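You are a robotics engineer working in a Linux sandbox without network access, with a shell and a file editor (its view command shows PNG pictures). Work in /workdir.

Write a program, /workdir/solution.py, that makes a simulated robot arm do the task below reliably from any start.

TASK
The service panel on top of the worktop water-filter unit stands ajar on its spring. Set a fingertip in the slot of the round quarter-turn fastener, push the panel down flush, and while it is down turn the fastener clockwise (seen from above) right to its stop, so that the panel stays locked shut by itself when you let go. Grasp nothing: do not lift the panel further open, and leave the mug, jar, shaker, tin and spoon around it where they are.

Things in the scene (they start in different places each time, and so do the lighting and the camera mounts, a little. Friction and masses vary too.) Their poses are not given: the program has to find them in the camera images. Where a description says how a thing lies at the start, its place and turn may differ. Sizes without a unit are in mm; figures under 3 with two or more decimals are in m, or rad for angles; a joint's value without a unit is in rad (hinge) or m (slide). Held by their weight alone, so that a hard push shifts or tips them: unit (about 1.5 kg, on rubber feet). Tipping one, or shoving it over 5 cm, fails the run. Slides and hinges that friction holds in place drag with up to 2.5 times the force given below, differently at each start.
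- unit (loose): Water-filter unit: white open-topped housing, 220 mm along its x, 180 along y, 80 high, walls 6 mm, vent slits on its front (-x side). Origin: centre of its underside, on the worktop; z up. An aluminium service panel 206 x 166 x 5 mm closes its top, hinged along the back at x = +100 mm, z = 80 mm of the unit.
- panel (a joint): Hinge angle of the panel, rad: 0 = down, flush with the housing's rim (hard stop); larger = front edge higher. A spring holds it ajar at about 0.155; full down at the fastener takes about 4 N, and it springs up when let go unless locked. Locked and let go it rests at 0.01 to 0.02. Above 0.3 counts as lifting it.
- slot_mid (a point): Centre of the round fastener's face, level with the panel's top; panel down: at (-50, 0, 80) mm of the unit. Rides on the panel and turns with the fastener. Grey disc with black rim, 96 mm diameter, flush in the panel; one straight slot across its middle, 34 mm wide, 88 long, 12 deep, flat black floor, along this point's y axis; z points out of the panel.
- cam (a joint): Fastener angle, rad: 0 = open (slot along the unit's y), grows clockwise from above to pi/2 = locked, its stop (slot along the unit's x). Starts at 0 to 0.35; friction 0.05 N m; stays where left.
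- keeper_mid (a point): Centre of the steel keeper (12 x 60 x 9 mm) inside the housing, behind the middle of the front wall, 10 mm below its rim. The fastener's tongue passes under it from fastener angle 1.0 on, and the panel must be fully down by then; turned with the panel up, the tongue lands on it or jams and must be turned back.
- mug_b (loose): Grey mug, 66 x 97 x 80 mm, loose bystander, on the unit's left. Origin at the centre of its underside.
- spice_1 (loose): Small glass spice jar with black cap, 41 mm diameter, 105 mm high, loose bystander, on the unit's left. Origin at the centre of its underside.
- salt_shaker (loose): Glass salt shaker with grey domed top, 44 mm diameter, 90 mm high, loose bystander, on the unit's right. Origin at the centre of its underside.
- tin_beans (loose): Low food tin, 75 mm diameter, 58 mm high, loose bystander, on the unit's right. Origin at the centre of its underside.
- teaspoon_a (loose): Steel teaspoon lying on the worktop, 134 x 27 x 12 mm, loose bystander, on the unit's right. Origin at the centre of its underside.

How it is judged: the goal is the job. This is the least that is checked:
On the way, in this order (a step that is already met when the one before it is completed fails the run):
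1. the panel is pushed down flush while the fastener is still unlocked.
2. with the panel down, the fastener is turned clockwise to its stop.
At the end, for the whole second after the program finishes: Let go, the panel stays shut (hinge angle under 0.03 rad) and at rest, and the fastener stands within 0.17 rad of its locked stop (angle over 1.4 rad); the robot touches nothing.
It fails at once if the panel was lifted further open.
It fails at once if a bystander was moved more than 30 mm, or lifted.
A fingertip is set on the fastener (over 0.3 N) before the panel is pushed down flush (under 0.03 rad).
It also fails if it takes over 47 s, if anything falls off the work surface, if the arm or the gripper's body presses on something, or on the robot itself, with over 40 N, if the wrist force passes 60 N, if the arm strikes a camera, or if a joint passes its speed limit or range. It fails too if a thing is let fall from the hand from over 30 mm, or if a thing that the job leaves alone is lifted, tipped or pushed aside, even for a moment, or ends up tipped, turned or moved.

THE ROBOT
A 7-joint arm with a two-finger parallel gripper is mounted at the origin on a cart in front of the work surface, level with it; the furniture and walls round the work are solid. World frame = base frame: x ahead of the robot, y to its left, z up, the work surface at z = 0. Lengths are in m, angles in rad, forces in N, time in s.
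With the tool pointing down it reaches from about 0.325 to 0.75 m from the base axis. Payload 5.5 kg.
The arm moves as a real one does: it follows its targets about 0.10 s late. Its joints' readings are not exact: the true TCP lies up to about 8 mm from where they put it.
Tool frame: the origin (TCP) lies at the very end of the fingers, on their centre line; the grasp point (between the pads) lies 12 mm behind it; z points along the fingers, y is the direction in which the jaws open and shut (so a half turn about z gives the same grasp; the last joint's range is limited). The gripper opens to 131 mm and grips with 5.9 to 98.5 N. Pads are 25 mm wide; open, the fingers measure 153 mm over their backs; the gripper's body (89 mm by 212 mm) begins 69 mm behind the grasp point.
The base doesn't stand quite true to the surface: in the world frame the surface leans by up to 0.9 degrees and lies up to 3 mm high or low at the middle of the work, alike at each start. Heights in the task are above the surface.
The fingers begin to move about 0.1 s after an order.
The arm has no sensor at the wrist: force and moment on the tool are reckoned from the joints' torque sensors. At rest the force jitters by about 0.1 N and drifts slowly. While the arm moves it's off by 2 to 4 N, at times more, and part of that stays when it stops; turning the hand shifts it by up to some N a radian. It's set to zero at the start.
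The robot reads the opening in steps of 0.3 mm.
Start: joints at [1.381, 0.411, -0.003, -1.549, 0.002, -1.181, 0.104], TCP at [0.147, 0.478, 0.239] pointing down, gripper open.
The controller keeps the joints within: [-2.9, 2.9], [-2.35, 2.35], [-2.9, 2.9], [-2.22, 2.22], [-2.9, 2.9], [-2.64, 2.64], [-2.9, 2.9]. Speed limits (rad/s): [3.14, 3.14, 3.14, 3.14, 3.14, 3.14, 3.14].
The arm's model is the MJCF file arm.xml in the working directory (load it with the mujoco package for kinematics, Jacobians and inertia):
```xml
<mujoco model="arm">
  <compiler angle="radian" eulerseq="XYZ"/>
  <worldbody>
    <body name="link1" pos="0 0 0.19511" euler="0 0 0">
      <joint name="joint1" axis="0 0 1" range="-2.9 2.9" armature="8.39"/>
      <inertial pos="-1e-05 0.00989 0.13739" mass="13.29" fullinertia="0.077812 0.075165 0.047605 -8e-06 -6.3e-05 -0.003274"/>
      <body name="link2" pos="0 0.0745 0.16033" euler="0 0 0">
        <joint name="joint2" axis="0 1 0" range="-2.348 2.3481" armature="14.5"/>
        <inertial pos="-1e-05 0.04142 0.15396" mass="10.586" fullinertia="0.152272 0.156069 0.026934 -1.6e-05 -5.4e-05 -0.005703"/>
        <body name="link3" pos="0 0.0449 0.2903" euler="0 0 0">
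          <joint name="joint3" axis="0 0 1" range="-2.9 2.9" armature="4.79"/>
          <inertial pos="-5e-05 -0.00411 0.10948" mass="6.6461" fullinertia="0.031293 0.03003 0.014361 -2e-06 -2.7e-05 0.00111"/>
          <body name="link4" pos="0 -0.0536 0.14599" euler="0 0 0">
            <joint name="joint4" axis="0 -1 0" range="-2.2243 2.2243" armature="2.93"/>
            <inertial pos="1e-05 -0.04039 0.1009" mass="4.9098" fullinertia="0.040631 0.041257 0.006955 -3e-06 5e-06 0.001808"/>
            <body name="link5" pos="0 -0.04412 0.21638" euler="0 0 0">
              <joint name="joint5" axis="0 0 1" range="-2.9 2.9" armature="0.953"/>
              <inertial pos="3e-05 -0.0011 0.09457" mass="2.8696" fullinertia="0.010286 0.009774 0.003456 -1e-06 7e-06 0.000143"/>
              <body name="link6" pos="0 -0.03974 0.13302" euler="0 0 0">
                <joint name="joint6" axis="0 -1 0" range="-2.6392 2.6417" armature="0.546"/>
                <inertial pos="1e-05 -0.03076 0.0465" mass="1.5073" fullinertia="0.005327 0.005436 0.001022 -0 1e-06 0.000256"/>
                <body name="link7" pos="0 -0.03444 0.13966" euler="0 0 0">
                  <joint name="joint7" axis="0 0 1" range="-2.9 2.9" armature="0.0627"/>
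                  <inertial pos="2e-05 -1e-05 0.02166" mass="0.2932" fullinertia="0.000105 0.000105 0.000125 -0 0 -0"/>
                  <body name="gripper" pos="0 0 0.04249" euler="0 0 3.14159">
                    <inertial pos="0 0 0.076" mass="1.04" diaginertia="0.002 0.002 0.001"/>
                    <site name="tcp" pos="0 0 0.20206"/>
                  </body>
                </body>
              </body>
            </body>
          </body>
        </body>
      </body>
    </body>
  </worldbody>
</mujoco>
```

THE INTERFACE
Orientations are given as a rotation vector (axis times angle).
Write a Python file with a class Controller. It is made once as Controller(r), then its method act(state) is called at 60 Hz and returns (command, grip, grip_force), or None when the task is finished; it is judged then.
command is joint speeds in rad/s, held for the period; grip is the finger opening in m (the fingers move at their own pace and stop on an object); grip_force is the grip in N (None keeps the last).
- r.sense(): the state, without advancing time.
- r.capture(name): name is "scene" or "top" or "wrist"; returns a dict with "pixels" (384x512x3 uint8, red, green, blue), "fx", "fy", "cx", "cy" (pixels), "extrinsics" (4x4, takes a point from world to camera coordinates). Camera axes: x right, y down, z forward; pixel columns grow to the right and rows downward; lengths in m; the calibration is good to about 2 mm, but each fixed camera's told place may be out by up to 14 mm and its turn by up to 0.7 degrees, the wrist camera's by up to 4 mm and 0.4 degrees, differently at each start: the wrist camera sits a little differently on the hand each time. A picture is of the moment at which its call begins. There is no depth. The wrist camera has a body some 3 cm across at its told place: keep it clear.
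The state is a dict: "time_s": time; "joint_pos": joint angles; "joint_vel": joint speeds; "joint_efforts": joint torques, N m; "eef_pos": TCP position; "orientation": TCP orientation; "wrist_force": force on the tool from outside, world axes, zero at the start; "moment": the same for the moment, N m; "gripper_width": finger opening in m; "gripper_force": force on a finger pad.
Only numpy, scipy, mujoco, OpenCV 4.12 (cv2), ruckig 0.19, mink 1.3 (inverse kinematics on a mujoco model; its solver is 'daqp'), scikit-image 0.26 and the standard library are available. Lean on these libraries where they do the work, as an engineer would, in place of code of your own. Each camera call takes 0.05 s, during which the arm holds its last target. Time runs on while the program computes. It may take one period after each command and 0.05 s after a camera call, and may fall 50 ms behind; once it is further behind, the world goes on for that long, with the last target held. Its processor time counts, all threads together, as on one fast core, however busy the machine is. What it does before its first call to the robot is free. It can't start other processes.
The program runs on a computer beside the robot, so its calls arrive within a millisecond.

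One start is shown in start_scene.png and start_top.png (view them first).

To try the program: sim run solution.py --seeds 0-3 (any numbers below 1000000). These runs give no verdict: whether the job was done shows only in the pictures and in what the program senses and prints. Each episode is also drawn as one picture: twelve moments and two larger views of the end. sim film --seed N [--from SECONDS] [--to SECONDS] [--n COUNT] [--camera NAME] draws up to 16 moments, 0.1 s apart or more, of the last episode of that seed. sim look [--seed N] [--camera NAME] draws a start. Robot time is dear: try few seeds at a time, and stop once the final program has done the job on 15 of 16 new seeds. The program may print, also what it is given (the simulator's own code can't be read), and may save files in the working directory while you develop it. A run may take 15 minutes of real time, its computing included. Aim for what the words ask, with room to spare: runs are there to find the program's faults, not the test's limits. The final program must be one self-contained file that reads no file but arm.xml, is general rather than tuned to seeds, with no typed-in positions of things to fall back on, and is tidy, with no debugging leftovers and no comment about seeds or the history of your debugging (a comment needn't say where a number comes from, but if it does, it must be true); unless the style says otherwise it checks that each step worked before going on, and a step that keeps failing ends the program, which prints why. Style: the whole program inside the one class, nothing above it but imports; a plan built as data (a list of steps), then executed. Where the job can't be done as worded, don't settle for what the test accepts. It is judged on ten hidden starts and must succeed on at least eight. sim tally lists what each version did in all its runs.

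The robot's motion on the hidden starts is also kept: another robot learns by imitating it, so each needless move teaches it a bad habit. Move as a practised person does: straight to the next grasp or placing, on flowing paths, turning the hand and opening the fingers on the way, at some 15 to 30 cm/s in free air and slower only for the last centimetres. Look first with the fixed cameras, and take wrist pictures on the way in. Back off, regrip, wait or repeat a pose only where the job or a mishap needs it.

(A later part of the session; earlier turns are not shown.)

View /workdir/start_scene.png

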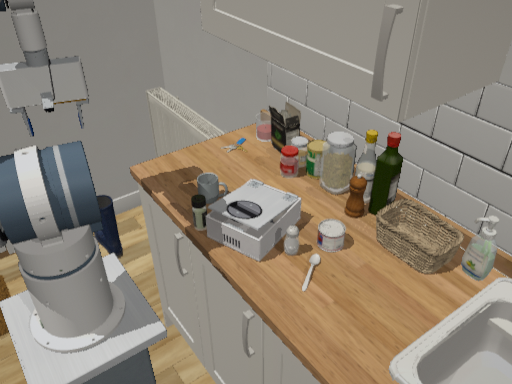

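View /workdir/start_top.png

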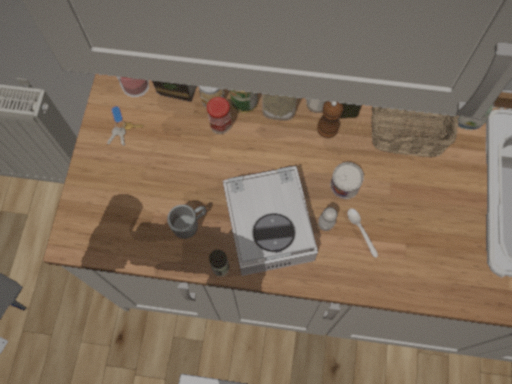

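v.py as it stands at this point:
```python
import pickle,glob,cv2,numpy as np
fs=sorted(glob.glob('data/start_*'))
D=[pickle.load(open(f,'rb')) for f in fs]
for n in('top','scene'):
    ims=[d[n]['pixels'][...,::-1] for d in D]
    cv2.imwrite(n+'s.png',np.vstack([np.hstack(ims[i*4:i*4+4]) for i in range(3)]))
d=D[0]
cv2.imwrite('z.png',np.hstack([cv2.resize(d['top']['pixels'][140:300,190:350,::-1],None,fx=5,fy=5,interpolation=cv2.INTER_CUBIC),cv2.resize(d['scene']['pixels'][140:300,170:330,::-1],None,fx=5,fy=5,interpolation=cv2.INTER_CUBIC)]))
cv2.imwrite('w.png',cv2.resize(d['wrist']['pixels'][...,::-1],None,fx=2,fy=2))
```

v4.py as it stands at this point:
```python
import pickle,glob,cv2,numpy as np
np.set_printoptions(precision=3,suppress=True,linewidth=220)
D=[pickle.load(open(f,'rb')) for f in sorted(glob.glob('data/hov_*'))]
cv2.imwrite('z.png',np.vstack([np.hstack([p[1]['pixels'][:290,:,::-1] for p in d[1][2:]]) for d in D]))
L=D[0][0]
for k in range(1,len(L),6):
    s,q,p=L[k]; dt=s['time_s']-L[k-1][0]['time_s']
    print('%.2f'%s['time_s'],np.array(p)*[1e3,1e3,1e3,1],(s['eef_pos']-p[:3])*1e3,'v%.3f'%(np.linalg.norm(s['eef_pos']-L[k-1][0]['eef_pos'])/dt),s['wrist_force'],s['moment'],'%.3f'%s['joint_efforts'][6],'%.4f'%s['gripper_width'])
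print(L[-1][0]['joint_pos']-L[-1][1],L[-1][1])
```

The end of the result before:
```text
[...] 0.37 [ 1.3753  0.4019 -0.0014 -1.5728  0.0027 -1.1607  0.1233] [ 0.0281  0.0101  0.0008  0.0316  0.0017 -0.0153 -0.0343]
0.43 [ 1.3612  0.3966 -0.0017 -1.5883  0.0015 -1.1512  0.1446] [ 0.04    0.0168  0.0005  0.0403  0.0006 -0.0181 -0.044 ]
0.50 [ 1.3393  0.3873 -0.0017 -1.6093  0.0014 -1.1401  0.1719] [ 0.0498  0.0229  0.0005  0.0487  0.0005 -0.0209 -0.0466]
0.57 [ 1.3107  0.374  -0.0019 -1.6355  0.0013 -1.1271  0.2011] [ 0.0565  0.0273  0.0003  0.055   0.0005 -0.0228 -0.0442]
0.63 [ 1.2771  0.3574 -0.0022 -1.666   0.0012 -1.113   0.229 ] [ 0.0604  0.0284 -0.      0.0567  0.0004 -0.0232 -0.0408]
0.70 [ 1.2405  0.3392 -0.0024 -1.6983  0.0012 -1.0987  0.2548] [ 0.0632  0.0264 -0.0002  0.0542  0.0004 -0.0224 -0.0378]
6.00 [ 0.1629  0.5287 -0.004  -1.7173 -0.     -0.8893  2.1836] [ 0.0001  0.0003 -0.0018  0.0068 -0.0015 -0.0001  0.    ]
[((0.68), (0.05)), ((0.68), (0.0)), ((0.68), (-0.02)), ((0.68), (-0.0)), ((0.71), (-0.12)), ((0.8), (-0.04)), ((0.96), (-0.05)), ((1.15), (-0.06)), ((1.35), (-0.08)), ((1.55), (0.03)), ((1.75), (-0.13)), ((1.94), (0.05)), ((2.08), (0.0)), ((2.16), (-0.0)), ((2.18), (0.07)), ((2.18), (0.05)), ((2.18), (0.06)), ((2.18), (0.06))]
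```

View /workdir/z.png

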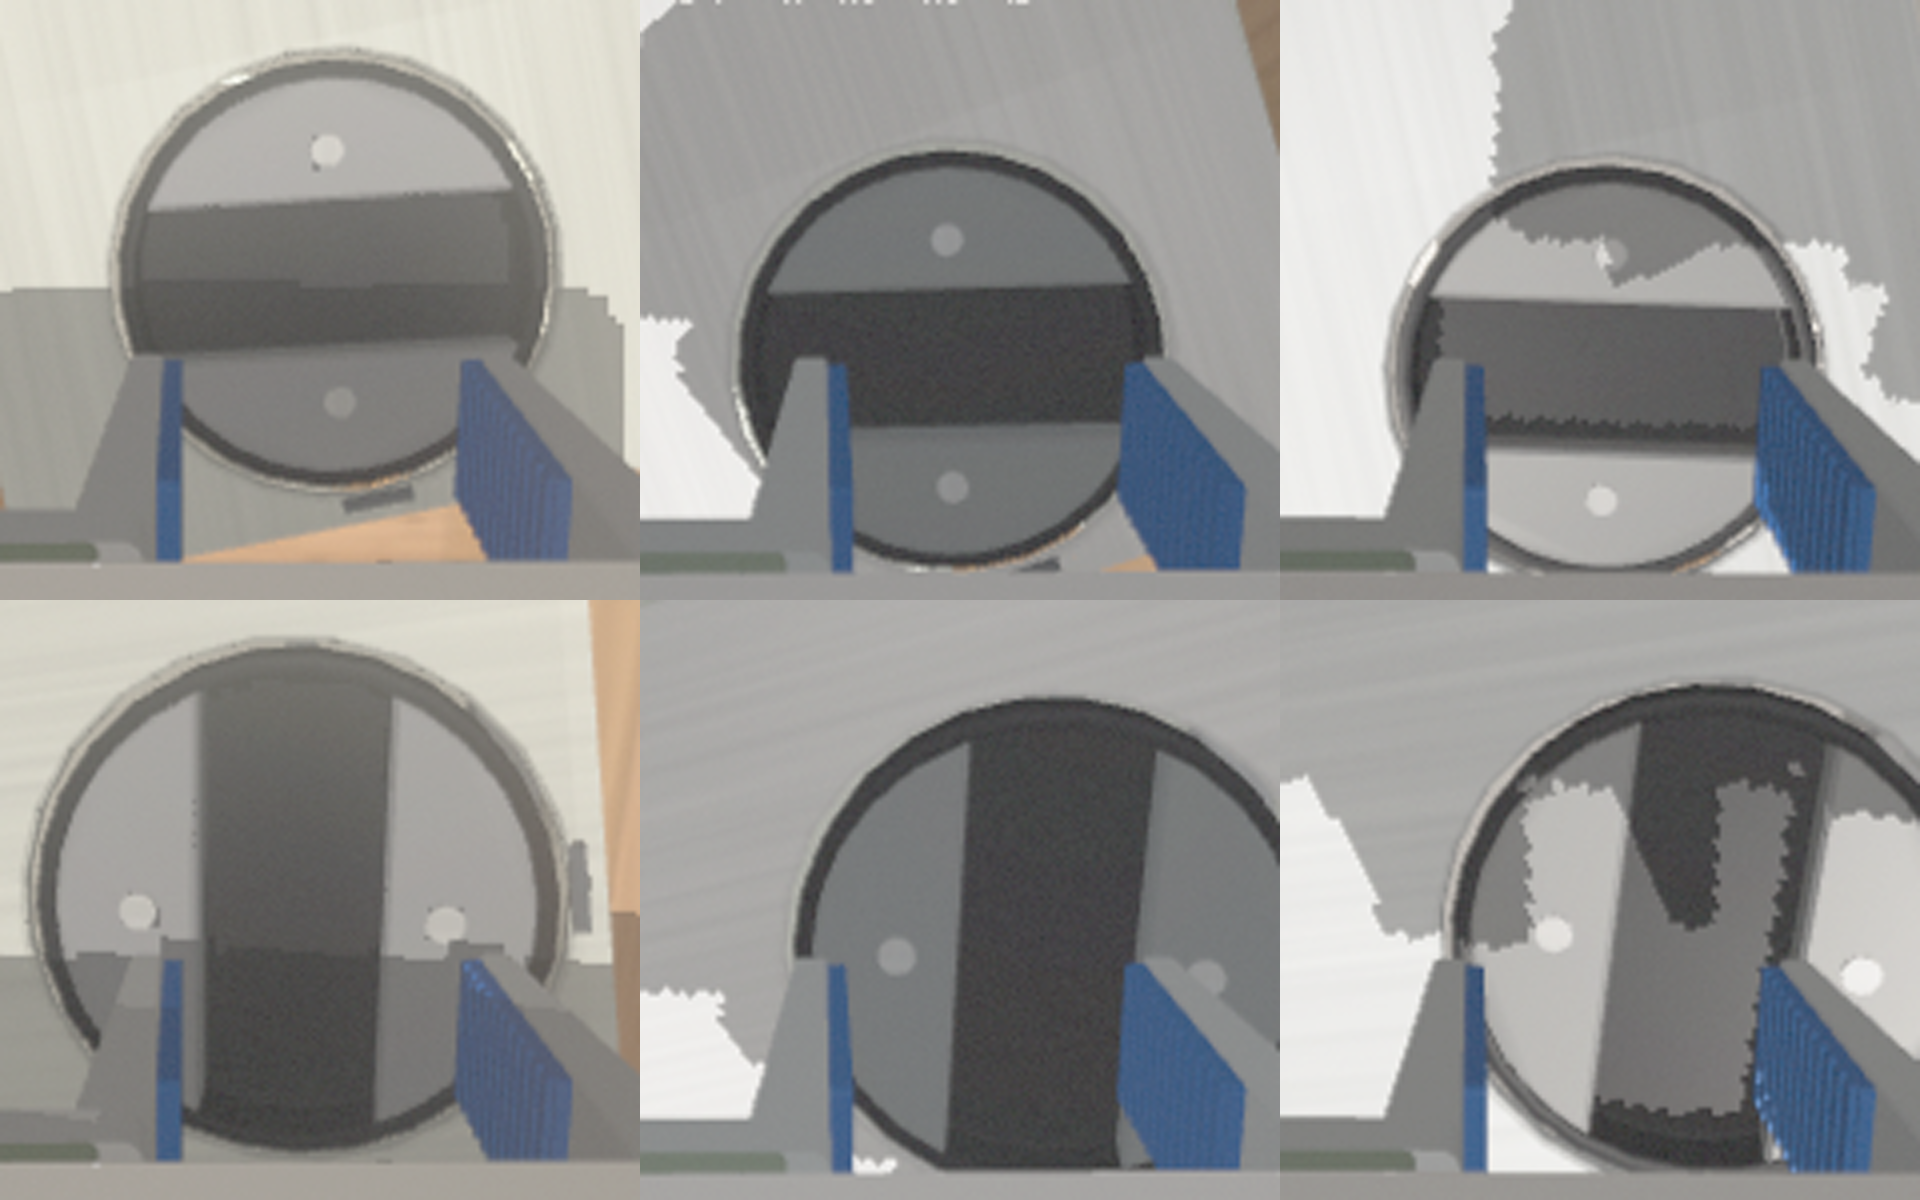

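```bash
cd /workdir; cat > solution.py <<'E'
import cv2
import mink
import mujoco
import numpy as np
import ruckig
from scipy.optimize import least_squares
from scipy.spatial.transform import Rotation


class Controller:
    """Shuts and locks the service panel, using the part-open fingers as a screwdriver blade.

    The hand points straight down throughout, so its pose is (x, y, z, yaw). The yaw of the
    slot is the direction across it: at equal yaws the fingertips lie along the slot.
    """

    class StepFailed(Exception):
        pass

    DT = 1 / 60
    LAG = 0.10                # the arm follows its targets this late
    TIME_LIMIT = 40.0

    RIM_HEIGHT = 0.080        # panel top when flush
    PANEL_HALF = (0.103, 0.083)
    HINGE_TO_DISC = 0.150
    AJAR = 0.155
    DISC_RADIUS = 0.048
    FACE_RADIUS = 0.0445      # grey face inside the black rim
    SLOT_HALF_WIDTH = 0.017
    SLOT_DEPTH = 0.012

    OPENING = 0.048           # spreads the fingertips along the slot, clear of its ends
    PLAY = 0.14               # turn of the hand before the fingertips meet the slot's walls
    PAD_HALF_WIDTH = 0.0115   # of the blue face that the wrist camera sees
    HOVER = 0.065             # fingertips above the fastener for the first wrist picture
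    PRESS = 11.0              # well above the spring's 4 N
    STOP_TORQUE = 0.55        # well above the fastener's friction

    def __init__(self, r):
        cv2.setNumThreads(1)
        self.r = r
        model = mujoco.MjModel.from_xml_path("arm.xml")
        self.arm = mink.Configuration(model)
        self.hand_task = mink.FrameTask("tcp", "site", position_cost=1.0, orientation_cost=0.5)
        self.elbow_task = mink.PostureTask(model, cost=[0, 0, 0.05, 0, 0, 0, 0])
        self.limits = [mink.ConfigurationLimit(model),
                       mink.VelocityLimit(model, {model.joint(j).name: 2.4 for j in range(model.njnt)})]
        self.otg = ruckig.Ruckig(4, self.DT)
        self.path = ruckig.InputParameter(4)
        self.path_next = ruckig.OutputParameter(4)
        self.path.max_acceleration = [0.7, 0.7, 0.7, 6.0]
        self.path.max_jerk = [4.0, 4.0, 6.0, 40.0]

        self.state = None
        self.sent = []                    # (time, x, y, z, yaw) of every target so far
        self.felt = []                    # (upward force, moment about the vertical)
        self.offset = np.zeros(4)         # steady difference between measured and commanded pose
        self.tip_shift = np.zeros(3)      # where the wrist camera sees the TCP, tool frame
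        self.disc = None                  # centre of the fastener's face, panel ajar
        self.slot_yaw = None
        self.unit_yaw = None
        self.free_force = None            # upward force reading with nothing touched

        # A failed step is followed by its remedy, and the plan resumes at the step named.
        self.plan = [
            dict(name="find unit", do=self.find_unit, remedy=None, resume="find unit"),
            dict(name="find fingertips", do=self.find_fingertips, remedy=None, resume="find fingertips"),
            dict(name="approach", do=self.approach, remedy=None, resume="approach"),
            dict(name="line up", do=self.line_up, remedy=self.withdraw, resume="line up"),
            dict(name="press", do=self.press, remedy=self.withdraw, resume="line up"),
            dict(name="turn", do=self.turn, remedy=self.turn_back, resume="line up"),
            dict(name="let go", do=self.withdraw, remedy=None, resume="let go"),
            dict(name="check lock", do=self.check_lock, remedy=None, resume="line up"),
        ]
        self.commands = self.execute(tries=3)

    def act(self, state):
        self.state = state
        self.felt.append((state["wrist_force"][2], state["moment"][2]))
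        speeds = next(self.commands, None)
        return None if speeds is None else (speeds, self.OPENING, 20.0)

    # ---------------------------------------------------------------- geometry and vision

    @staticmethod
    def project(picture, points):
        p = points @ picture["extrinsics"][:3, :3].T + picture["extrinsics"][:3, 3]
        return p[..., :2] / p[..., 2:] * [picture["fx"], picture["fy"]] + [picture["cx"], picture["cy"]]

    def sample(self, picture, image, points):
        """Values of an image, registered with the picture, at a 2-D array of 3-D points."""
        return cv2.remap(image, self.project(picture, points).astype(np.float32), None,
                         cv2.INTER_LINEAR, borderMode=cv2.BORDER_REPLICATE)

    @staticmethod
    def grid(x_range, y_range, step):
        x, y = np.meshgrid(np.arange(*x_range, step), np.arange(*y_range, step), indexing="ij")
        return np.dstack([x, y, np.zeros_like(x)])

    @staticmethod
    def panel_axes(unit_yaw, hinge, cam=0.0):
        return Rotation.from_euler("ZYZ", [unit_yaw, hinge, -cam]).as_matrix()

    @staticmethod
    def edges(image):
        """Gradient of the log brightness, saturated so that lit and shaded edges count alike."""
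        log = cv2.GaussianBlur(np.log(image + 10), (0, 0), 0.8)
        g = np.dstack([cv2.Sobel(log, -1, 0, 1), cv2.Sobel(log, -1, 1, 0)])
        return g / (np.linalg.norm(g, axis=2, keepdims=True) + 0.5)

    def match_fastener(self, edges, step, yaws):
        """Best place of a drawn fastener in a rectified edge image: (score, row, column, yaw)."""
        n = round(0.054 / step)
        x, y = np.mgrid[-n:n + 1, -n:n + 1] * step
        radius = np.hypot(x, y)
        found = []
        for yaw in yaws:
            black = (radius > self.FACE_RADIUS) | (abs(x * np.cos(yaw) + y * np.sin(yaw)) < self.SLOT_HALF_WIDTH)
            drawn = self.edges(np.select([radius > self.DISC_RADIUS, black], [180, 25], 90).astype(np.float32))
            scores = cv2.matchTemplate(edges, drawn, cv2.TM_CCORR) / np.sum(drawn ** 2)
            _, score, _, (column, row) = cv2.minMaxLoc(scores)
            found.append((score, row + n, column + n, yaw))
        return max(found)

    def locate_unit(self, picture):
        """Fastener centre, slot yaw and unit yaw from a fixed camera, searched over the arm's reach."""
        white = picture["pixels"].min(axis=2).astype(np.float32)
        step = 0.003
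        plane = self.grid((0.25, 0.85), (-0.6, 0.6), step)
        plane[..., 2] = self.RIM_HEIGHT + self.HINGE_TO_DISC * np.sin(self.AJAR)
        score, row, column, slot_yaw = self.match_fastener(
            self.edges(self.sample(picture, white, plane)), step, np.arange(0, np.pi, np.pi / 18))
        self.debug = score
        if score < 0.45:
            raise self.StepFailed("no fastener in the fixed camera's picture")
        disc = plane[row, column]

        # The bright panel reaches far behind the fastener, and its edges then give the exact yaw.
        around = self.grid((-0.075, 0.175), (-0.11, 0.11), 0.0025)
        on_panel = (abs(around[..., :2] - [0.05, 0]) < self.PANEL_HALF).all(axis=2)

        def view(yaw, every=1):
            return self.sample(picture, white, disc + around[::every, ::every] @ self.panel_axes(yaw, self.AJAR).T)

        unit_yaw = max(np.arange(-np.pi, np.pi, 0.1), key=lambda yaw: view(yaw, 3)[on_panel[::3, ::3]].mean())
        for _ in range(2):
            image = view(unit_yaw)
            g = (cv2.Scharr(image, -1, 0, 1) + 1j * cv2.Scharr(image, -1, 1, 0))[np.linalg.norm(around, axis=2) > 0.055]
            unit_yaw += np.angle(np.sum(g ** 4 / (abs(g) ** 2 + 1e-6))) / 4
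        return disc, unit_yaw + (slot_yaw - unit_yaw + np.pi / 2) % np.pi - np.pi / 2, unit_yaw

    def wrist_picture(self):
        """A wrist picture, with the hand's pose and opening at that moment."""
        state = self.r.sense()
        picture = dict(self.r.capture("wrist"), hand=np.eye(4), opening=state["gripper_width"])
        picture["hand"][:3, :3] = Rotation.from_rotvec(state["orientation"]).as_matrix()
        picture["hand"][:3, 3] = state["eef_pos"]
        return picture

    def locate_fingertips(self, picture):
        """Shift of the fingertips from where the wrist camera's told mount would show them."""
        view = dict(picture, extrinsics=picture["extrinsics"] @ picture["hand"])
        pixels = picture["pixels"].astype(np.float32)
        blueness = (pixels[..., 2] - pixels[..., 1]) / (pixels[..., 2] + pixels[..., 1] + 20)
        blueness -= np.median(blueness[-60:])      # the grey gripper body gives the light's tint
        _, labels = cv2.connectedComponents((cv2.medianBlur(blueness, 3) > 0.05).astype(np.uint8))
        corners, directions, reach = [], [], []
        for side in (-1, 1):
            y = side * picture["opening"] / 2
            u, v = self.project(view, np.array([0, y, -0.025])).round().astype(int)
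            near = labels[v - 12:v + 12, u - 12:u + 12]
            if not near.any():
                raise self.StepFailed("a finger pad is not in the wrist picture")
            pad = np.argwhere(labels == np.bincount(near[near > 0]).argmax())[:, ::-1]
            # Each corner of the pad's tip is its farthest point in two image directions.
            for end, direction in ((1, (0, -1)), (1, (-side, -0.5)), (-1, (-side, 0.1)), (-1, (-side, 0.35))):
                directions.append(direction / np.hypot(*direction))
                corners.append([end * self.PAD_HALF_WIDTH, y, 0])
                reach.append((pad @ directions[-1]).max() + 0.3)
        fit = least_squares(lambda shift: np.sum(self.project(view, corners + shift) * directions, axis=1) - reach,
                            np.zeros(3), loss="soft_l1")
        self.debug = fit.fun
        if np.median(abs(fit.fun)) > 1.0 or abs(fit.x).max() > 0.009:
            raise self.StepFailed("the finger pads do not match their model")
        return fit.x

    def hand_mask(self, picture):
        """1 where the wrist camera sees past the fingers and the gripper's body, 0 elsewhere."""
        half = picture["opening"] / 2
        boxes = [[(x, y, -0.083) for x in (0.046, -0.02) for y in (-0.12, 0.12)]]
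        for side in (-1, 1):
            boxes.append([(x, side * y, z) for x in (-0.014, 0.014)
                          for y, z in ((half - 0.002, 0.002), (half + 0.011, 0.002),
                                       (half - 0.002, -0.07), (half + 0.018, -0.07))])
        view = dict(picture, extrinsics=picture["extrinsics"] @ picture["hand"])
        mask = np.ones(picture["pixels"].shape[:2], np.float32)
        for box in boxes:
            outline = self.project(view, np.array(box) + self.tip_shift).round().astype(np.int32)
            cv2.fillConvexPoly(mask, cv2.convexHull(outline), 0)
        return mask

    def locate_slot(self, picture, centre, slot_yaw, hinge, search):
        """Fastener centre and slot yaw from a wrist picture, sought within `search` of a guess."""
        grey = cv2.cvtColor(picture["pixels"], cv2.COLOR_RGB2GRAY).astype(np.float32)
        mask = self.hand_mask(picture)
        shift = picture["hand"][:3, :3] @ self.tip_shift
        step, span = 0.0015, (-0.056 - search, 0.056 + search)
        plane = centre + shift + self.grid(span, span, step) @ self.panel_axes(self.unit_yaw, hinge).T
        edges = self.edges(self.sample(picture, grey, plane)) * self.sample(picture, mask, plane)[..., None]
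        _, row, column, yaw = self.match_fastener(edges, step, slot_yaw - self.unit_yaw + np.linspace(-0.2, 0.2, 5))

        # Points on the black rim's two edges and the slot's two edges; normals point to the light side.
        angle = np.linspace(0, 2 * np.pi, 90, endpoint=False)
        outer = np.c_[np.cos(angle), np.sin(angle), 0 * angle]
        inner = outer[abs(outer[:, 0]) > 0.5]
        along = np.outer(np.linspace(-0.036, 0.036, 30), [0, 1, 0])
        across = np.outer(np.ones(30), [1, 0, 0])
        points = np.vstack([outer * self.DISC_RADIUS, inner * self.FACE_RADIUS,
                            along + across * self.SLOT_HALF_WIDTH, along - across * self.SLOT_HALF_WIDTH])
        normals = np.vstack([outer, -inner, across, -across])
        # A visible wall blurs where a slot edge lies, so each is free to shift and gives only the yaw.
        group = np.repeat([0, 0, 1, 2], [len(outer), len(inner), 30, 30])

        def place(p, local):
            return p[:3] + local @ self.panel_axes(self.unit_yaw, hinge, p[3]).T

        log = cv2.GaussianBlur(np.log(grey + 10), (0, 0), 0.7)
        pose = np.r_[plane[row, column], -yaw, 0, 0]
        for reach in (0.004, 0.0025, 0.002):
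            slide = np.linspace(-reach, reach, 33)
            probes = place(pose, points[:, None] + normals[:, None] * slide[:, None])
            slope = np.gradient(self.sample(picture, log, probes), slide, axis=1)
            slope = cv2.GaussianBlur(slope, (9, 1), 0)
            peak = slope.argmax(axis=1)
            visible = self.sample(picture, mask, probes).min(axis=1) > 0.99
            good = visible & (slope.max(axis=1) > 40) & (peak > 0) & (peak < len(slide) - 1)
            if good.sum() < 50:
                raise self.StepFailed("too little of the fastener is in the wrist picture")
            seen = self.project(picture, probes[np.arange(len(peak)), peak])[good]
            normal = self.project(picture, probes[good, -1]) - self.project(picture, probes[good, 0])
            normal /= np.linalg.norm(normal, axis=1, keepdims=True)

            def misfit(p):
                gaps = np.sum((self.project(picture, place(p, points[good])) - seen) * normal, axis=1)
                return np.r_[gaps + np.r_[0, p[4:]][group[good]], 0.3 * p[4:]]

            fit = least_squares(misfit, pose, loss="soft_l1", f_scale=0.4, max_nfev=8,
                                x_scale=[1e-3, 1e-3, 1e-3, 0.02, 1, 1])
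            pose = fit.x
        self.debug = (np.sum(abs(fit.fun[:-2]) < 1.0) / visible.sum(), visible.sum(), pose[4:], mask, seen)
        if np.sum(abs(fit.fun[:-2]) < 1.0) < 0.6 * visible.sum():
            raise self.StepFailed("the fastener's edges do not match their model")
        return pose[:3] - shift, self.unit_yaw - pose[3]
E
cat > t1.py <<'E'
import pickle,glob,cv2,numpy as np,time
from scipy.spatial.transform import Rotation as R
import solution
np.set_printoptions(precision=2,suppress=True,linewidth=220)
class C(solution.Controller):
    def __init__(s): s.tip_shift=np.zeros(3); cv2.setNumThreads(1)
def wp(st,c):
    T=np.eye(4);T[:3,:3]=R.from_rotvec(st['orientation']).as_matrix();T[:3,3]=st['eef_pos']
    return dict(c,hand=T,opening=st['gripper_width'])
c=C()
for f in sorted(glob.glob('data/start_*')):
    d=pickle.load(open(f,'rb'))
    for n in('top','scene'):
        t=time.time()
        try: o=c.locate_unit(d[n]); print(o[0]*1e3,np.array(o[1:]),'%.2f'%c.debug,'%.3f'%(time.time()-t),end=' | ')
        except Exception as e: print(e,c.debug,end=' | ')
    print(c.locate_fingertips(wp(d['state'],d['wrist']))*1e3,c.debug)
ims=[]
for f in sorted(glob.glob('data/hov_*')):
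    L,P=pickle.load(open(f,'rb'))
    c.tip_shift=c.locate_fingertips(wp(*P[0])); p,an,c.unit_yaw=P[1]; print('tip',c.tip_shift*1e3,p*1e3,an)
    row=[]
    for x in P[2:]:
        w=wp(*x);t=time.time(); o=c.locate_slot(w,p,an,.155,.04); t=time.time()-t
        im=w['pixels'][...,::-1]*(.5+.5*c.debug[3][...,None]); im=cv2.resize(im.astype(np.uint8),None,fx=3,fy=3)
        for u in c.debug[4]: cv2.circle(im,tuple(((u+.5)*3).astype(int)),1,(0,0,255),-1)
        row.append(im[360:860,600:1100])
        print(o[0]*1e3,'%.3f'%o[1],c.debug[:3],'%.3f'%t,end=' ')
        try: print(c.locate_fingertips(w)*1e3)
        except Exception as e: print(e)
    ims.append(np.hstack(row))
cv2.imwrite('z.png',np.vstack(ims))
E
OMP_NUM_THREADS=1 python t1.py | sed 's/np.\(float\|int\)64//g'
```

View /workdir/z.png

```text
[487.   189.   103.16] [0.   0.23] 0.82 0.136 | [505.   180.   103.16] [0.  0.3] 0.56 0.121 | [-2.31 -3.73 -2.53] [ 0.01  0.47 -0.21 -0.2  -0.17 -0.18  0.06  0.1 ]
[511.    18.   103.16] [-0.7  -0.34] 0.82 0.124 | [508.    30.   103.16] [-0.7  -0.34] 0.65 0.124 | [-3.01  0.13 -2.8 ] [ 0.82  0.83 -0.35 -0.29 -1.36 -0.38  0.13  0.21]
[469.   -30.   103.16] [0.   0.07] 0.84 0.123 | [463.   -21.   103.16] [-0.17  0.14] 0.61 0.120 | [-0.8  -0.89 -3.39] [-0.16  0.4  -0.26 -0.14 -0.33  0.36 -0.14 -0.23]
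[493.    27.   103.16] [-0.52 -0.28] 0.84 0.125 | [475.    42.   103.16] [-0.52 -0.29] 0.72 0.126 | [-3.52 -0.22 -1.23] [-0.14  0.4  -0.3  -0.09 -0.32  0.36 -0.18 -0.17]
[502.   186.   103.16] [-0.35 -0.13] 0.79 0.131 | [499.   189.   103.16] [-0.35 -0.12] 0.62 0.142 | [ 2.    0.11 -0.24] [-0.48 -0.27  0.06  0.18  0.34  0.42 -0.05 -0.37]
[469.   135.   103.16] [-0.17 -0.11] 0.77 0.137 | [472.   144.   103.16] [-0.35 -0.08] 0.58 0.138 | [ 0.14 -0.87  1.14] [ 0.39  0.16  0.   -0.18 -0.78  0.21 -0.16 -0.05]
[505.   228.   103.16] [-0.52 -0.13] 0.83 0.141 | [499.   228.   103.16] [-0.52 -0.14] 0.60 0.136 | [-1.14 -1.96 -3.16] [ 0.45  0.17  0.05 -0.24 -0.73  0.09 -0.16  0.06]
[472.    12.   103.16] [-0.17 -0.02] 0.77 0.154 | [481.    39.   103.16] [-0.35 -0.  ] 0.62 0.140 | [-1.08  0.16 -5.  ] [ 0.61  0.43 -0.18 -0.2  -0.57 -0.47  0.21  0.21]
[499.   174.   103.16] [0.  0.2] 0.80 0.121 | [511.   177.   103.16] [0.   0.26] 0.49 0.124 | [-1.76 -2.12 -2.98] [-0.37 -0.32  0.09  0.2   0.45  0.16  0.08 -0.24]
[490.   -39.   103.16] [-0.35  0.02] 0.83 0.123 | [478.   -24.   103.16] [-0.35  0.08] 0.69 0.127 | [-0.57  0.75 -3.57] [ 0.11  0.08  0.06 -0.13 -0.07 -0.2   0.17  0.01]
[517.     0.   103.16] [-0.35 -0.24] 0.71 0.123 | [538.    21.   103.16] [-0.35 -0.24] 0.61 0.131 | [-2.96 -3.71 -0.03] [ 0.26  0.53 -0.29 -0.2  -0.92  0.22 -0.18 -0.05]
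[454.    81.   103.16] [-0.7  -0.31] 0.83 0.127 | [454.    72.   103.16] [-0.7  -0.32] 0.70 0.123 | [-3.68  0.62 -0.63] [-0.08 -0.02  0.03 -0.04 -0.26  0.53 -0.12 -0.39]
tip [-2.3  -3.77 -2.54] [487. 189. 103.] 0.0
[493.74 178.96  98.64] 0.071 ((1.0), (106), array([0.56, 0.  ])) 0.026 [-4.83 -2.34  4.14]
[493.8  178.77  99.06] 0.071 ((1.0), (100), array([0.53, 0.  ])) 0.024 [-4.67 -2.25  5.5 ]
[493.8  178.69  98.92] 0.074 ((1.0), (90), array([0.4, 0. ])) 0.026 [-4.84 -2.06  5.79]
[494.08 179.    96.82] 0.069 ((0.9042553191489362), (94), array([0.27, 0.19])) 0.025 [-4.5  -2.31  4.76]
tip [-3.    0.09 -2.81] [511.  18. 103.] -0.6981317007977319
[500.78  25.49  99.17] -0.676 ((1.0), (65), array([-0.,  0.])) 0.028 the finger pads do not match their model
[500.86  25.19  99.72] -0.764 ((1.0), (50), array([0., 0.])) 0.028 the finger pads do not match their model
Traceback (most recent call last):
  File "/workdir/t1.py", line 24, in <module>
    w=wp(*x);t=time.time(); o=c.locate_slot(w,p,an,.155,.04); t=time.time()-t
                              ~~~~~~~~~~~~~^^^^^^^^^^^^^^^^^
  File "/workdir/solution.py", line 239, in locate_slot
    raise self.StepFailed("too little of the fastener is in the wrist picture")
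solution.Controller.StepFailed: too little of the fastener is in the wrist picture
```

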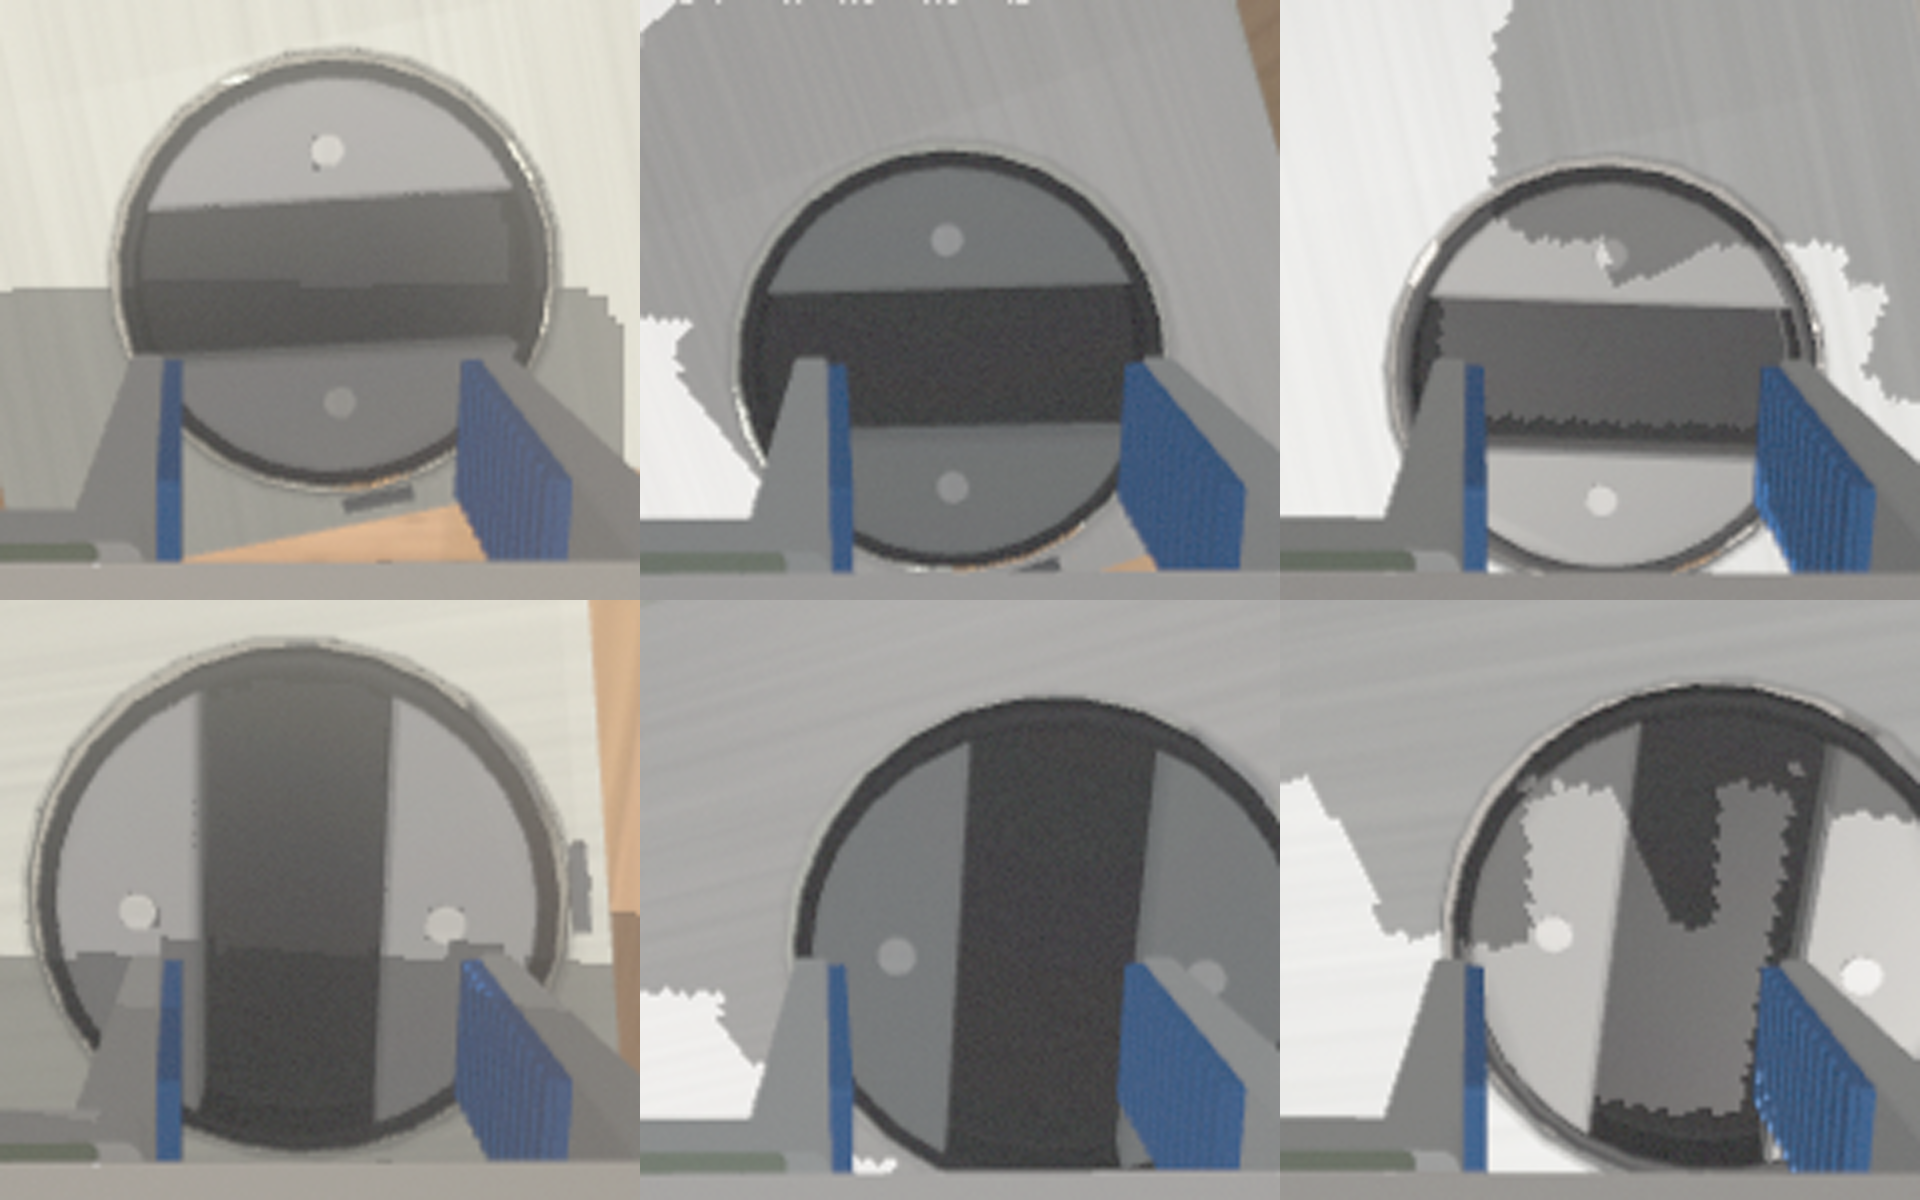

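```bash
cd /workdir; sed -i 's/for x in (0.046, -0.02) for y/for x in (0.017, -0.1) for y/' solution.py
cat >> solution.py <<'E'

    # ---------------------------------------------------------------- motion

    def pose(self):
        """The hand's measured pose, its yaw unwrapped to match the commanded one."""
        axes = Rotation.from_rotvec(self.state["orientation"]).as_matrix()
        near = self.path.current_position[3]
        yaw = near + (np.arctan2(axes[1, 0], axes[0, 0]) - near + np.pi) % (2 * np.pi) - np.pi
        return np.r_[self.state["eef_pos"], yaw]

    def load(self, periods=3):
        """Mean upward force and moment about the vertical over the last periods."""
        return np.mean(self.felt[-periods:], axis=0)

    def learn_offset(self):
        """Tracks how far the arm stands from its delayed target; only valid in slow, free motion."""
        sent = np.array(self.sent[-20:])
        due = [np.interp(self.state["time_s"] - self.LAG, sent[:, 0], column) for column in sent[:, 1:].T]
        self.offset += 0.1 * (self.pose() - due - self.offset)

    def advance(self):
        """Joint speeds for one period of the path, and whether the path has reached its target."""
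        result = self.otg.update(self.path, self.path_next)
        self.path_next.pass_to_input(self.path)
        *position, yaw = self.path.current_position
        self.sent.append((self.state["time_s"], *position, yaw))
        self.hand_task.set_target(mink.SE3.from_rotation_and_translation(
            mink.SO3.from_rpy_radians(np.pi, 0, yaw), np.array(position)))
        speeds = mink.solve_ik(self.arm, [self.hand_task, self.elbow_task], self.DT, "daqp",
                               damping=1e-6, limits=self.limits)
        self.arm.integrate_inplace(speeds, self.DT)
        return speeds, result != ruckig.Result.Working

    def move(self, goal, speed, end_rates=(0, 0, 0, 0), turn_rate=1.6, watch=None):
        """Moves to a measured pose, passing it at `end_rates`; `watch` is called every period."""
        self.path.control_interface = ruckig.ControlInterface.Position
        self.path.synchronization = ruckig.Synchronization.Time
        target = goal - self.offset
        way = abs(target - self.path.current_position)[:3]
        self.path.max_velocity = [*(speed * np.maximum(way / (np.linalg.norm(way) + 1e-6), 0.6)), turn_rate]
        self.path.target_position = target
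        self.path.target_velocity = end_rates
        arrived = False
        while not arrived:
            speeds, arrived = self.advance()
            yield speeds
            if watch:
                watch()

    def drive(self, rise, spin):
        """Joint speeds for one period of steering the vertical speed and the yaw rate."""
        self.path.control_interface = ruckig.ControlInterface.Velocity
        self.path.synchronization = ruckig.Synchronization.No
        self.path.target_velocity = [0, 0, rise, spin]
        return self.advance()[0]

    def hold_down(self):
        """Vertical speed that brings the push on the panel to PRESS."""
        return np.clip(0.0005 * (self.load()[0] - self.free_force - self.PRESS), -0.006, 0.006)

    def slot_floor(self, hinge):
        """Centre of the slot's floor at a hinge angle."""
        pivot = self.disc + self.panel_axes(self.unit_yaw, self.AJAR) @ [self.HINGE_TO_DISC, 0, 0]
        return pivot - self.panel_axes(self.unit_yaw, hinge) @ [self.HINGE_TO_DISC, 0, self.SLOT_DEPTH]

    def over_slot(self, height):
        """Hand pose in line with the slot, at a height above the raised fastener's face."""
        return np.r_[(self.disc[:2] + self.slot_floor(0)[:2]) / 2, self.disc[2] + height, self.slot_yaw]

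    # ---------------------------------------------------------------- steps

    def find_unit(self):
        try:
            found = self.locate_unit(self.r.capture("top"))
        except self.StepFailed:
            found = self.locate_unit(self.r.capture("scene"))
        self.disc, self.slot_yaw, self.unit_yaw = found
        yield from ()

    def find_fingertips(self):
        self.tip_shift = self.locate_fingertips(self.wrist_picture())
        yield from ()

    def approach(self):
        yield from self.move(self.over_slot(self.HOVER), 0.29, end_rates=(0, 0, -0.08, 0))

    def line_up(self):
        """Sights the slot twice while coming down, and ends just above it, still descending."""
        for search, height, rate in ((0.04, 0.030, 0.06), (0.008, 0.008, 0.05)):
            self.disc, self.slot_yaw = self.locate_slot(self.wrist_picture(), self.disc, self.slot_yaw, self.AJAR, search)
            yield from self.move(self.over_slot(height), 0.12, end_rates=(0, 0, -rate, 0), watch=self.learn_offset)
        self.free_force = self.load(15)[0]
        if np.linalg.norm((self.pose() - self.over_slot(0))[:2]) > 0.003:
            raise self.StepFailed("the fingertips are not over the slot")

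    def press(self):
        """Enters the slot and pushes the panel down until it meets its hard stop."""
        floor = self.slot_floor(0)

        def unobstructed():
            if self.load()[0] - self.free_force > 2 * self.PRESS:
                raise self.StepFailed("the fingers met something hard before the panel was down")

        yield from self.move(np.r_[floor[:2], floor[2] + 0.004, self.slot_yaw], 0.06,
                             end_rates=(0, 0, -0.01, 0), watch=unobstructed)
        while self.load()[0] - self.free_force < self.PRESS - 2:
            if self.pose()[2] < floor[2] - 0.012:
                raise self.StepFailed("the panel's stop was not felt")
            yield self.drive(2 * self.hold_down(), 0)
        if self.pose()[2] > floor[2] + 0.007:
            raise self.StepFailed("the fingertips are on the fastener's face, not in its slot")

    def turn(self):
        """Turns clockwise with the panel held down, slowing to feel for the fastener's stop."""
        stop_yaw = self.unit_yaw - np.pi / 2
        running = self.load(10)[1]
        while True:
            to_go = self.path.current_position[3] + self.offset[3] - stop_yaw
            resistance = self.load()[1] - running
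            if to_go > 0:
                running += 0.08 * resistance       # the reading drifts as the hand turns
            if resistance > self.STOP_TORQUE:
                break
            if to_go < -self.PLAY - 0.2:
                raise self.StepFailed("the fastener's stop was not felt")
            yield self.drive(self.hold_down(), -min(1.4, np.sqrt(0.3 ** 2 + 2 * 2.5 * max(to_go - 0.05, 0))))
        if self.pose()[3] > stop_yaw + 0.1:
            raise self.StepFailed("the fastener jammed before its stop")

    def turn_back(self):
        """Returns the fastener to where it stood, and lets go."""
        yield from self.move(np.r_[self.path.current_position[:3] + self.offset[:3], self.slot_yaw - self.PLAY * -1], 0.05)
        yield from self.withdraw()

    def withdraw(self):
        """Eases off the slot's walls while rising straight out of it."""
        goal = self.pose()
        goal[2] = self.disc[2] + 0.045
        goal[3] += 0.06
        yield from self.move(goal, 0.18)
        for _ in range(round(self.LAG / self.DT)):
            yield self.drive(0, 0)

    def check_lock(self):
        """Sees from above that the panel stayed down and that the slot stands at its stop."""
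        flush = self.slot_floor(0) + [0, 0, self.SLOT_DEPTH]
        centre, slot_yaw = self.locate_slot(self.wrist_picture(), flush, self.unit_yaw - np.pi / 2, 0.0, 0.012)
        hinge, cam = (centre[2] - flush[2]) / self.HINGE_TO_DISC, self.unit_yaw - slot_yaw
        if hinge > self.AJAR / 2 or cam < np.pi / 2 - 0.12:
            self.slot_yaw = slot_yaw
            raise self.StepFailed(f"not locked: panel at {hinge:.3f} rad, fastener at {cam:.2f} rad")
        print(f"locked: panel at about {hinge:.3f} rad, fastener at about {cam:.2f} rad")
        yield from ()

    def execute(self, tries):
        """Runs the plan, yielding joint speeds; gives up when a step has failed `tries` times."""
        self.arm.update(self.state["joint_pos"])
        self.elbow_task.set_target(self.state["joint_pos"])
        self.path.current_position = self.pose()
        names = [step["name"] for step in self.plan]
        failures = dict.fromkeys(names, 0)
        index = 0
        while index < len(self.plan):
            step = self.plan[index]
            try:
                yield from step["do"]()
                index += 1
            except self.StepFailed as reason:
                failures[step["name"]] += 1
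                print(f"{step['name']} failed: {reason}")
                if step["remedy"]:
                    yield from step["remedy"]()
                if failures[step["name"]] == tries or self.state["time_s"] > self.TIME_LIMIT:
                    print(f"giving up at step '{step['name']}'")
                    return
                index = names.index(step["resume"])
E
cat > devtail.py <<'E'

import pickle,time
Base=Controller
class Controller(Base):
    def __init__(s,r):
        super().__init__(r); s.log=[]; s.pics=[]; s.cur=''
        for st in s.plan:
            def w(f=st['do'],n=st['name']):
                s.cur=n; yield from f()
            st['do']=w
    def wrist_picture(s):
        p=super().wrist_picture(); s.pics.append(p); return p
    def locate_slot(s,p,*a):
        p['args']=a; o=super().locate_slot(p,*a); p['out']=o; return o
    def act(s,st):
        c=super().act(st)
        s.log.append((s.cur,st,np.array(s.path.current_position),s.pose(),s.offset.copy()))
        if c is None:
            n='data/run_%d.pkl'%time.time_ns(); print(n)
            pickle.dump(dict(log=s.log,pics=s.pics,uy=s.unit_yaw,ff=s.free_force,tip=s.tip_shift,floor=s.slot_floor(0),sy=s.slot_yaw),open(n,'wb'))
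        return c
E
cat > show.py <<'E'
import pickle,sys,numpy as np
np.set_printoptions(precision=2,suppress=True,linewidth=220,sign=' ',floatmode='fixed')
d=pickle.load(open(sys.argv[1],'rb')); e=int(sys.argv[2])
print('tip',d['tip']*1e3,'uy',d['uy'],'ff',d['ff'],'floor',d['floor']*1e3)
for p in d['pics'][1:]:
    if 'out' in p: print(p['out'][0]*1e3,'%.3f'%p['out'][1])
o=np.r_[d['floor'],d['uy']-np.pi/2]; k=[1e3,1e3,1e3,100]
for n,s,ref,pose,off in d['log'][::e]:
    if n!='approach': print('%.2f %-8s'%(s['time_s'],n),(ref+off-o)*k,(pose-o)*k,s['wrist_force'],'%.2f'%s['moment'][2],'%.1f'%(s['gripper_width']*1e3))
E
OMP_NUM_THREADS=1 python t1.py | sed 's/np.\(float\|int\)64//g' | tail -15
```

View /workdir/z.png

```text
tip [-2.3  -3.77 -2.54] [487. 189. 103.] 0.0
[493.73 178.85  97.47] 0.072 ((0.9709302325581395), (172), array([ 0.32, -1.41])) 0.042 [-4.83 -2.34  4.14]
[493.78 178.65  97.95] 0.071 ((0.8641975308641975), (162), array([ 0.22, -2.22])) 0.046 [-4.67 -2.25  5.5 ]
[493.8  178.63  98.35] 0.070 ((0.8028169014084507), (142), array([0.31, 0.  ])) 0.046 [-4.84 -2.06  5.79]
[494.35 179.33  99.43] 0.069 ((0.9013157894736842), (152), array([-0.15, -0.04])) 0.044 [-4.5  -2.31  4.76]
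tip [-3.    0.09 -2.81] [511.  18. 103.] -0.6981317007977319
[500.68  25.47  98.43] -0.655 ((0.8819875776397516), (161), array([-0.04, -1.75])) 0.046 the finger pads do not match their model
[500.61  25.21  99.09] -0.652 ((0.8425925925925926), (108), array([-0.03, -2.08])) 0.043 the finger pads do not match their model
[500.49  25.06  98.77] -0.652 ((0.8333333333333334), (102), array([-0.22,  0.73])) 0.041 the finger pads do not match their model
[501.16  24.77  99.58] -0.657 ((0.8214285714285714), (140), array([-0.37, -2.  ])) 0.042 the finger pads do not match their model
tip [-3.52 -0.26 -1.24] [493.  27. 103.] -0.5235987755982983
[476.69  30.05  98.49] -0.544 ((0.9617834394904459), (157), array([-0.08,  0.73])) 0.042 the finger pads do not match their model
[476.91  30.12  99.8 ] -0.544 ((1.0), (101), array([0.1 , 0.45])) 0.041 [-7.2   1.92  8.66]
[477.3   30.25 101.21] -0.538 ((0.9787234042553191), (94), array([0.28, 0.02])) 0.040 the finger pads do not match their model
[477.67  30.43 100.08] -0.545 ((0.7651006711409396), (149), array([-0.03,  1.38])) 0.045 [-7.02  1.89  8.18]
```

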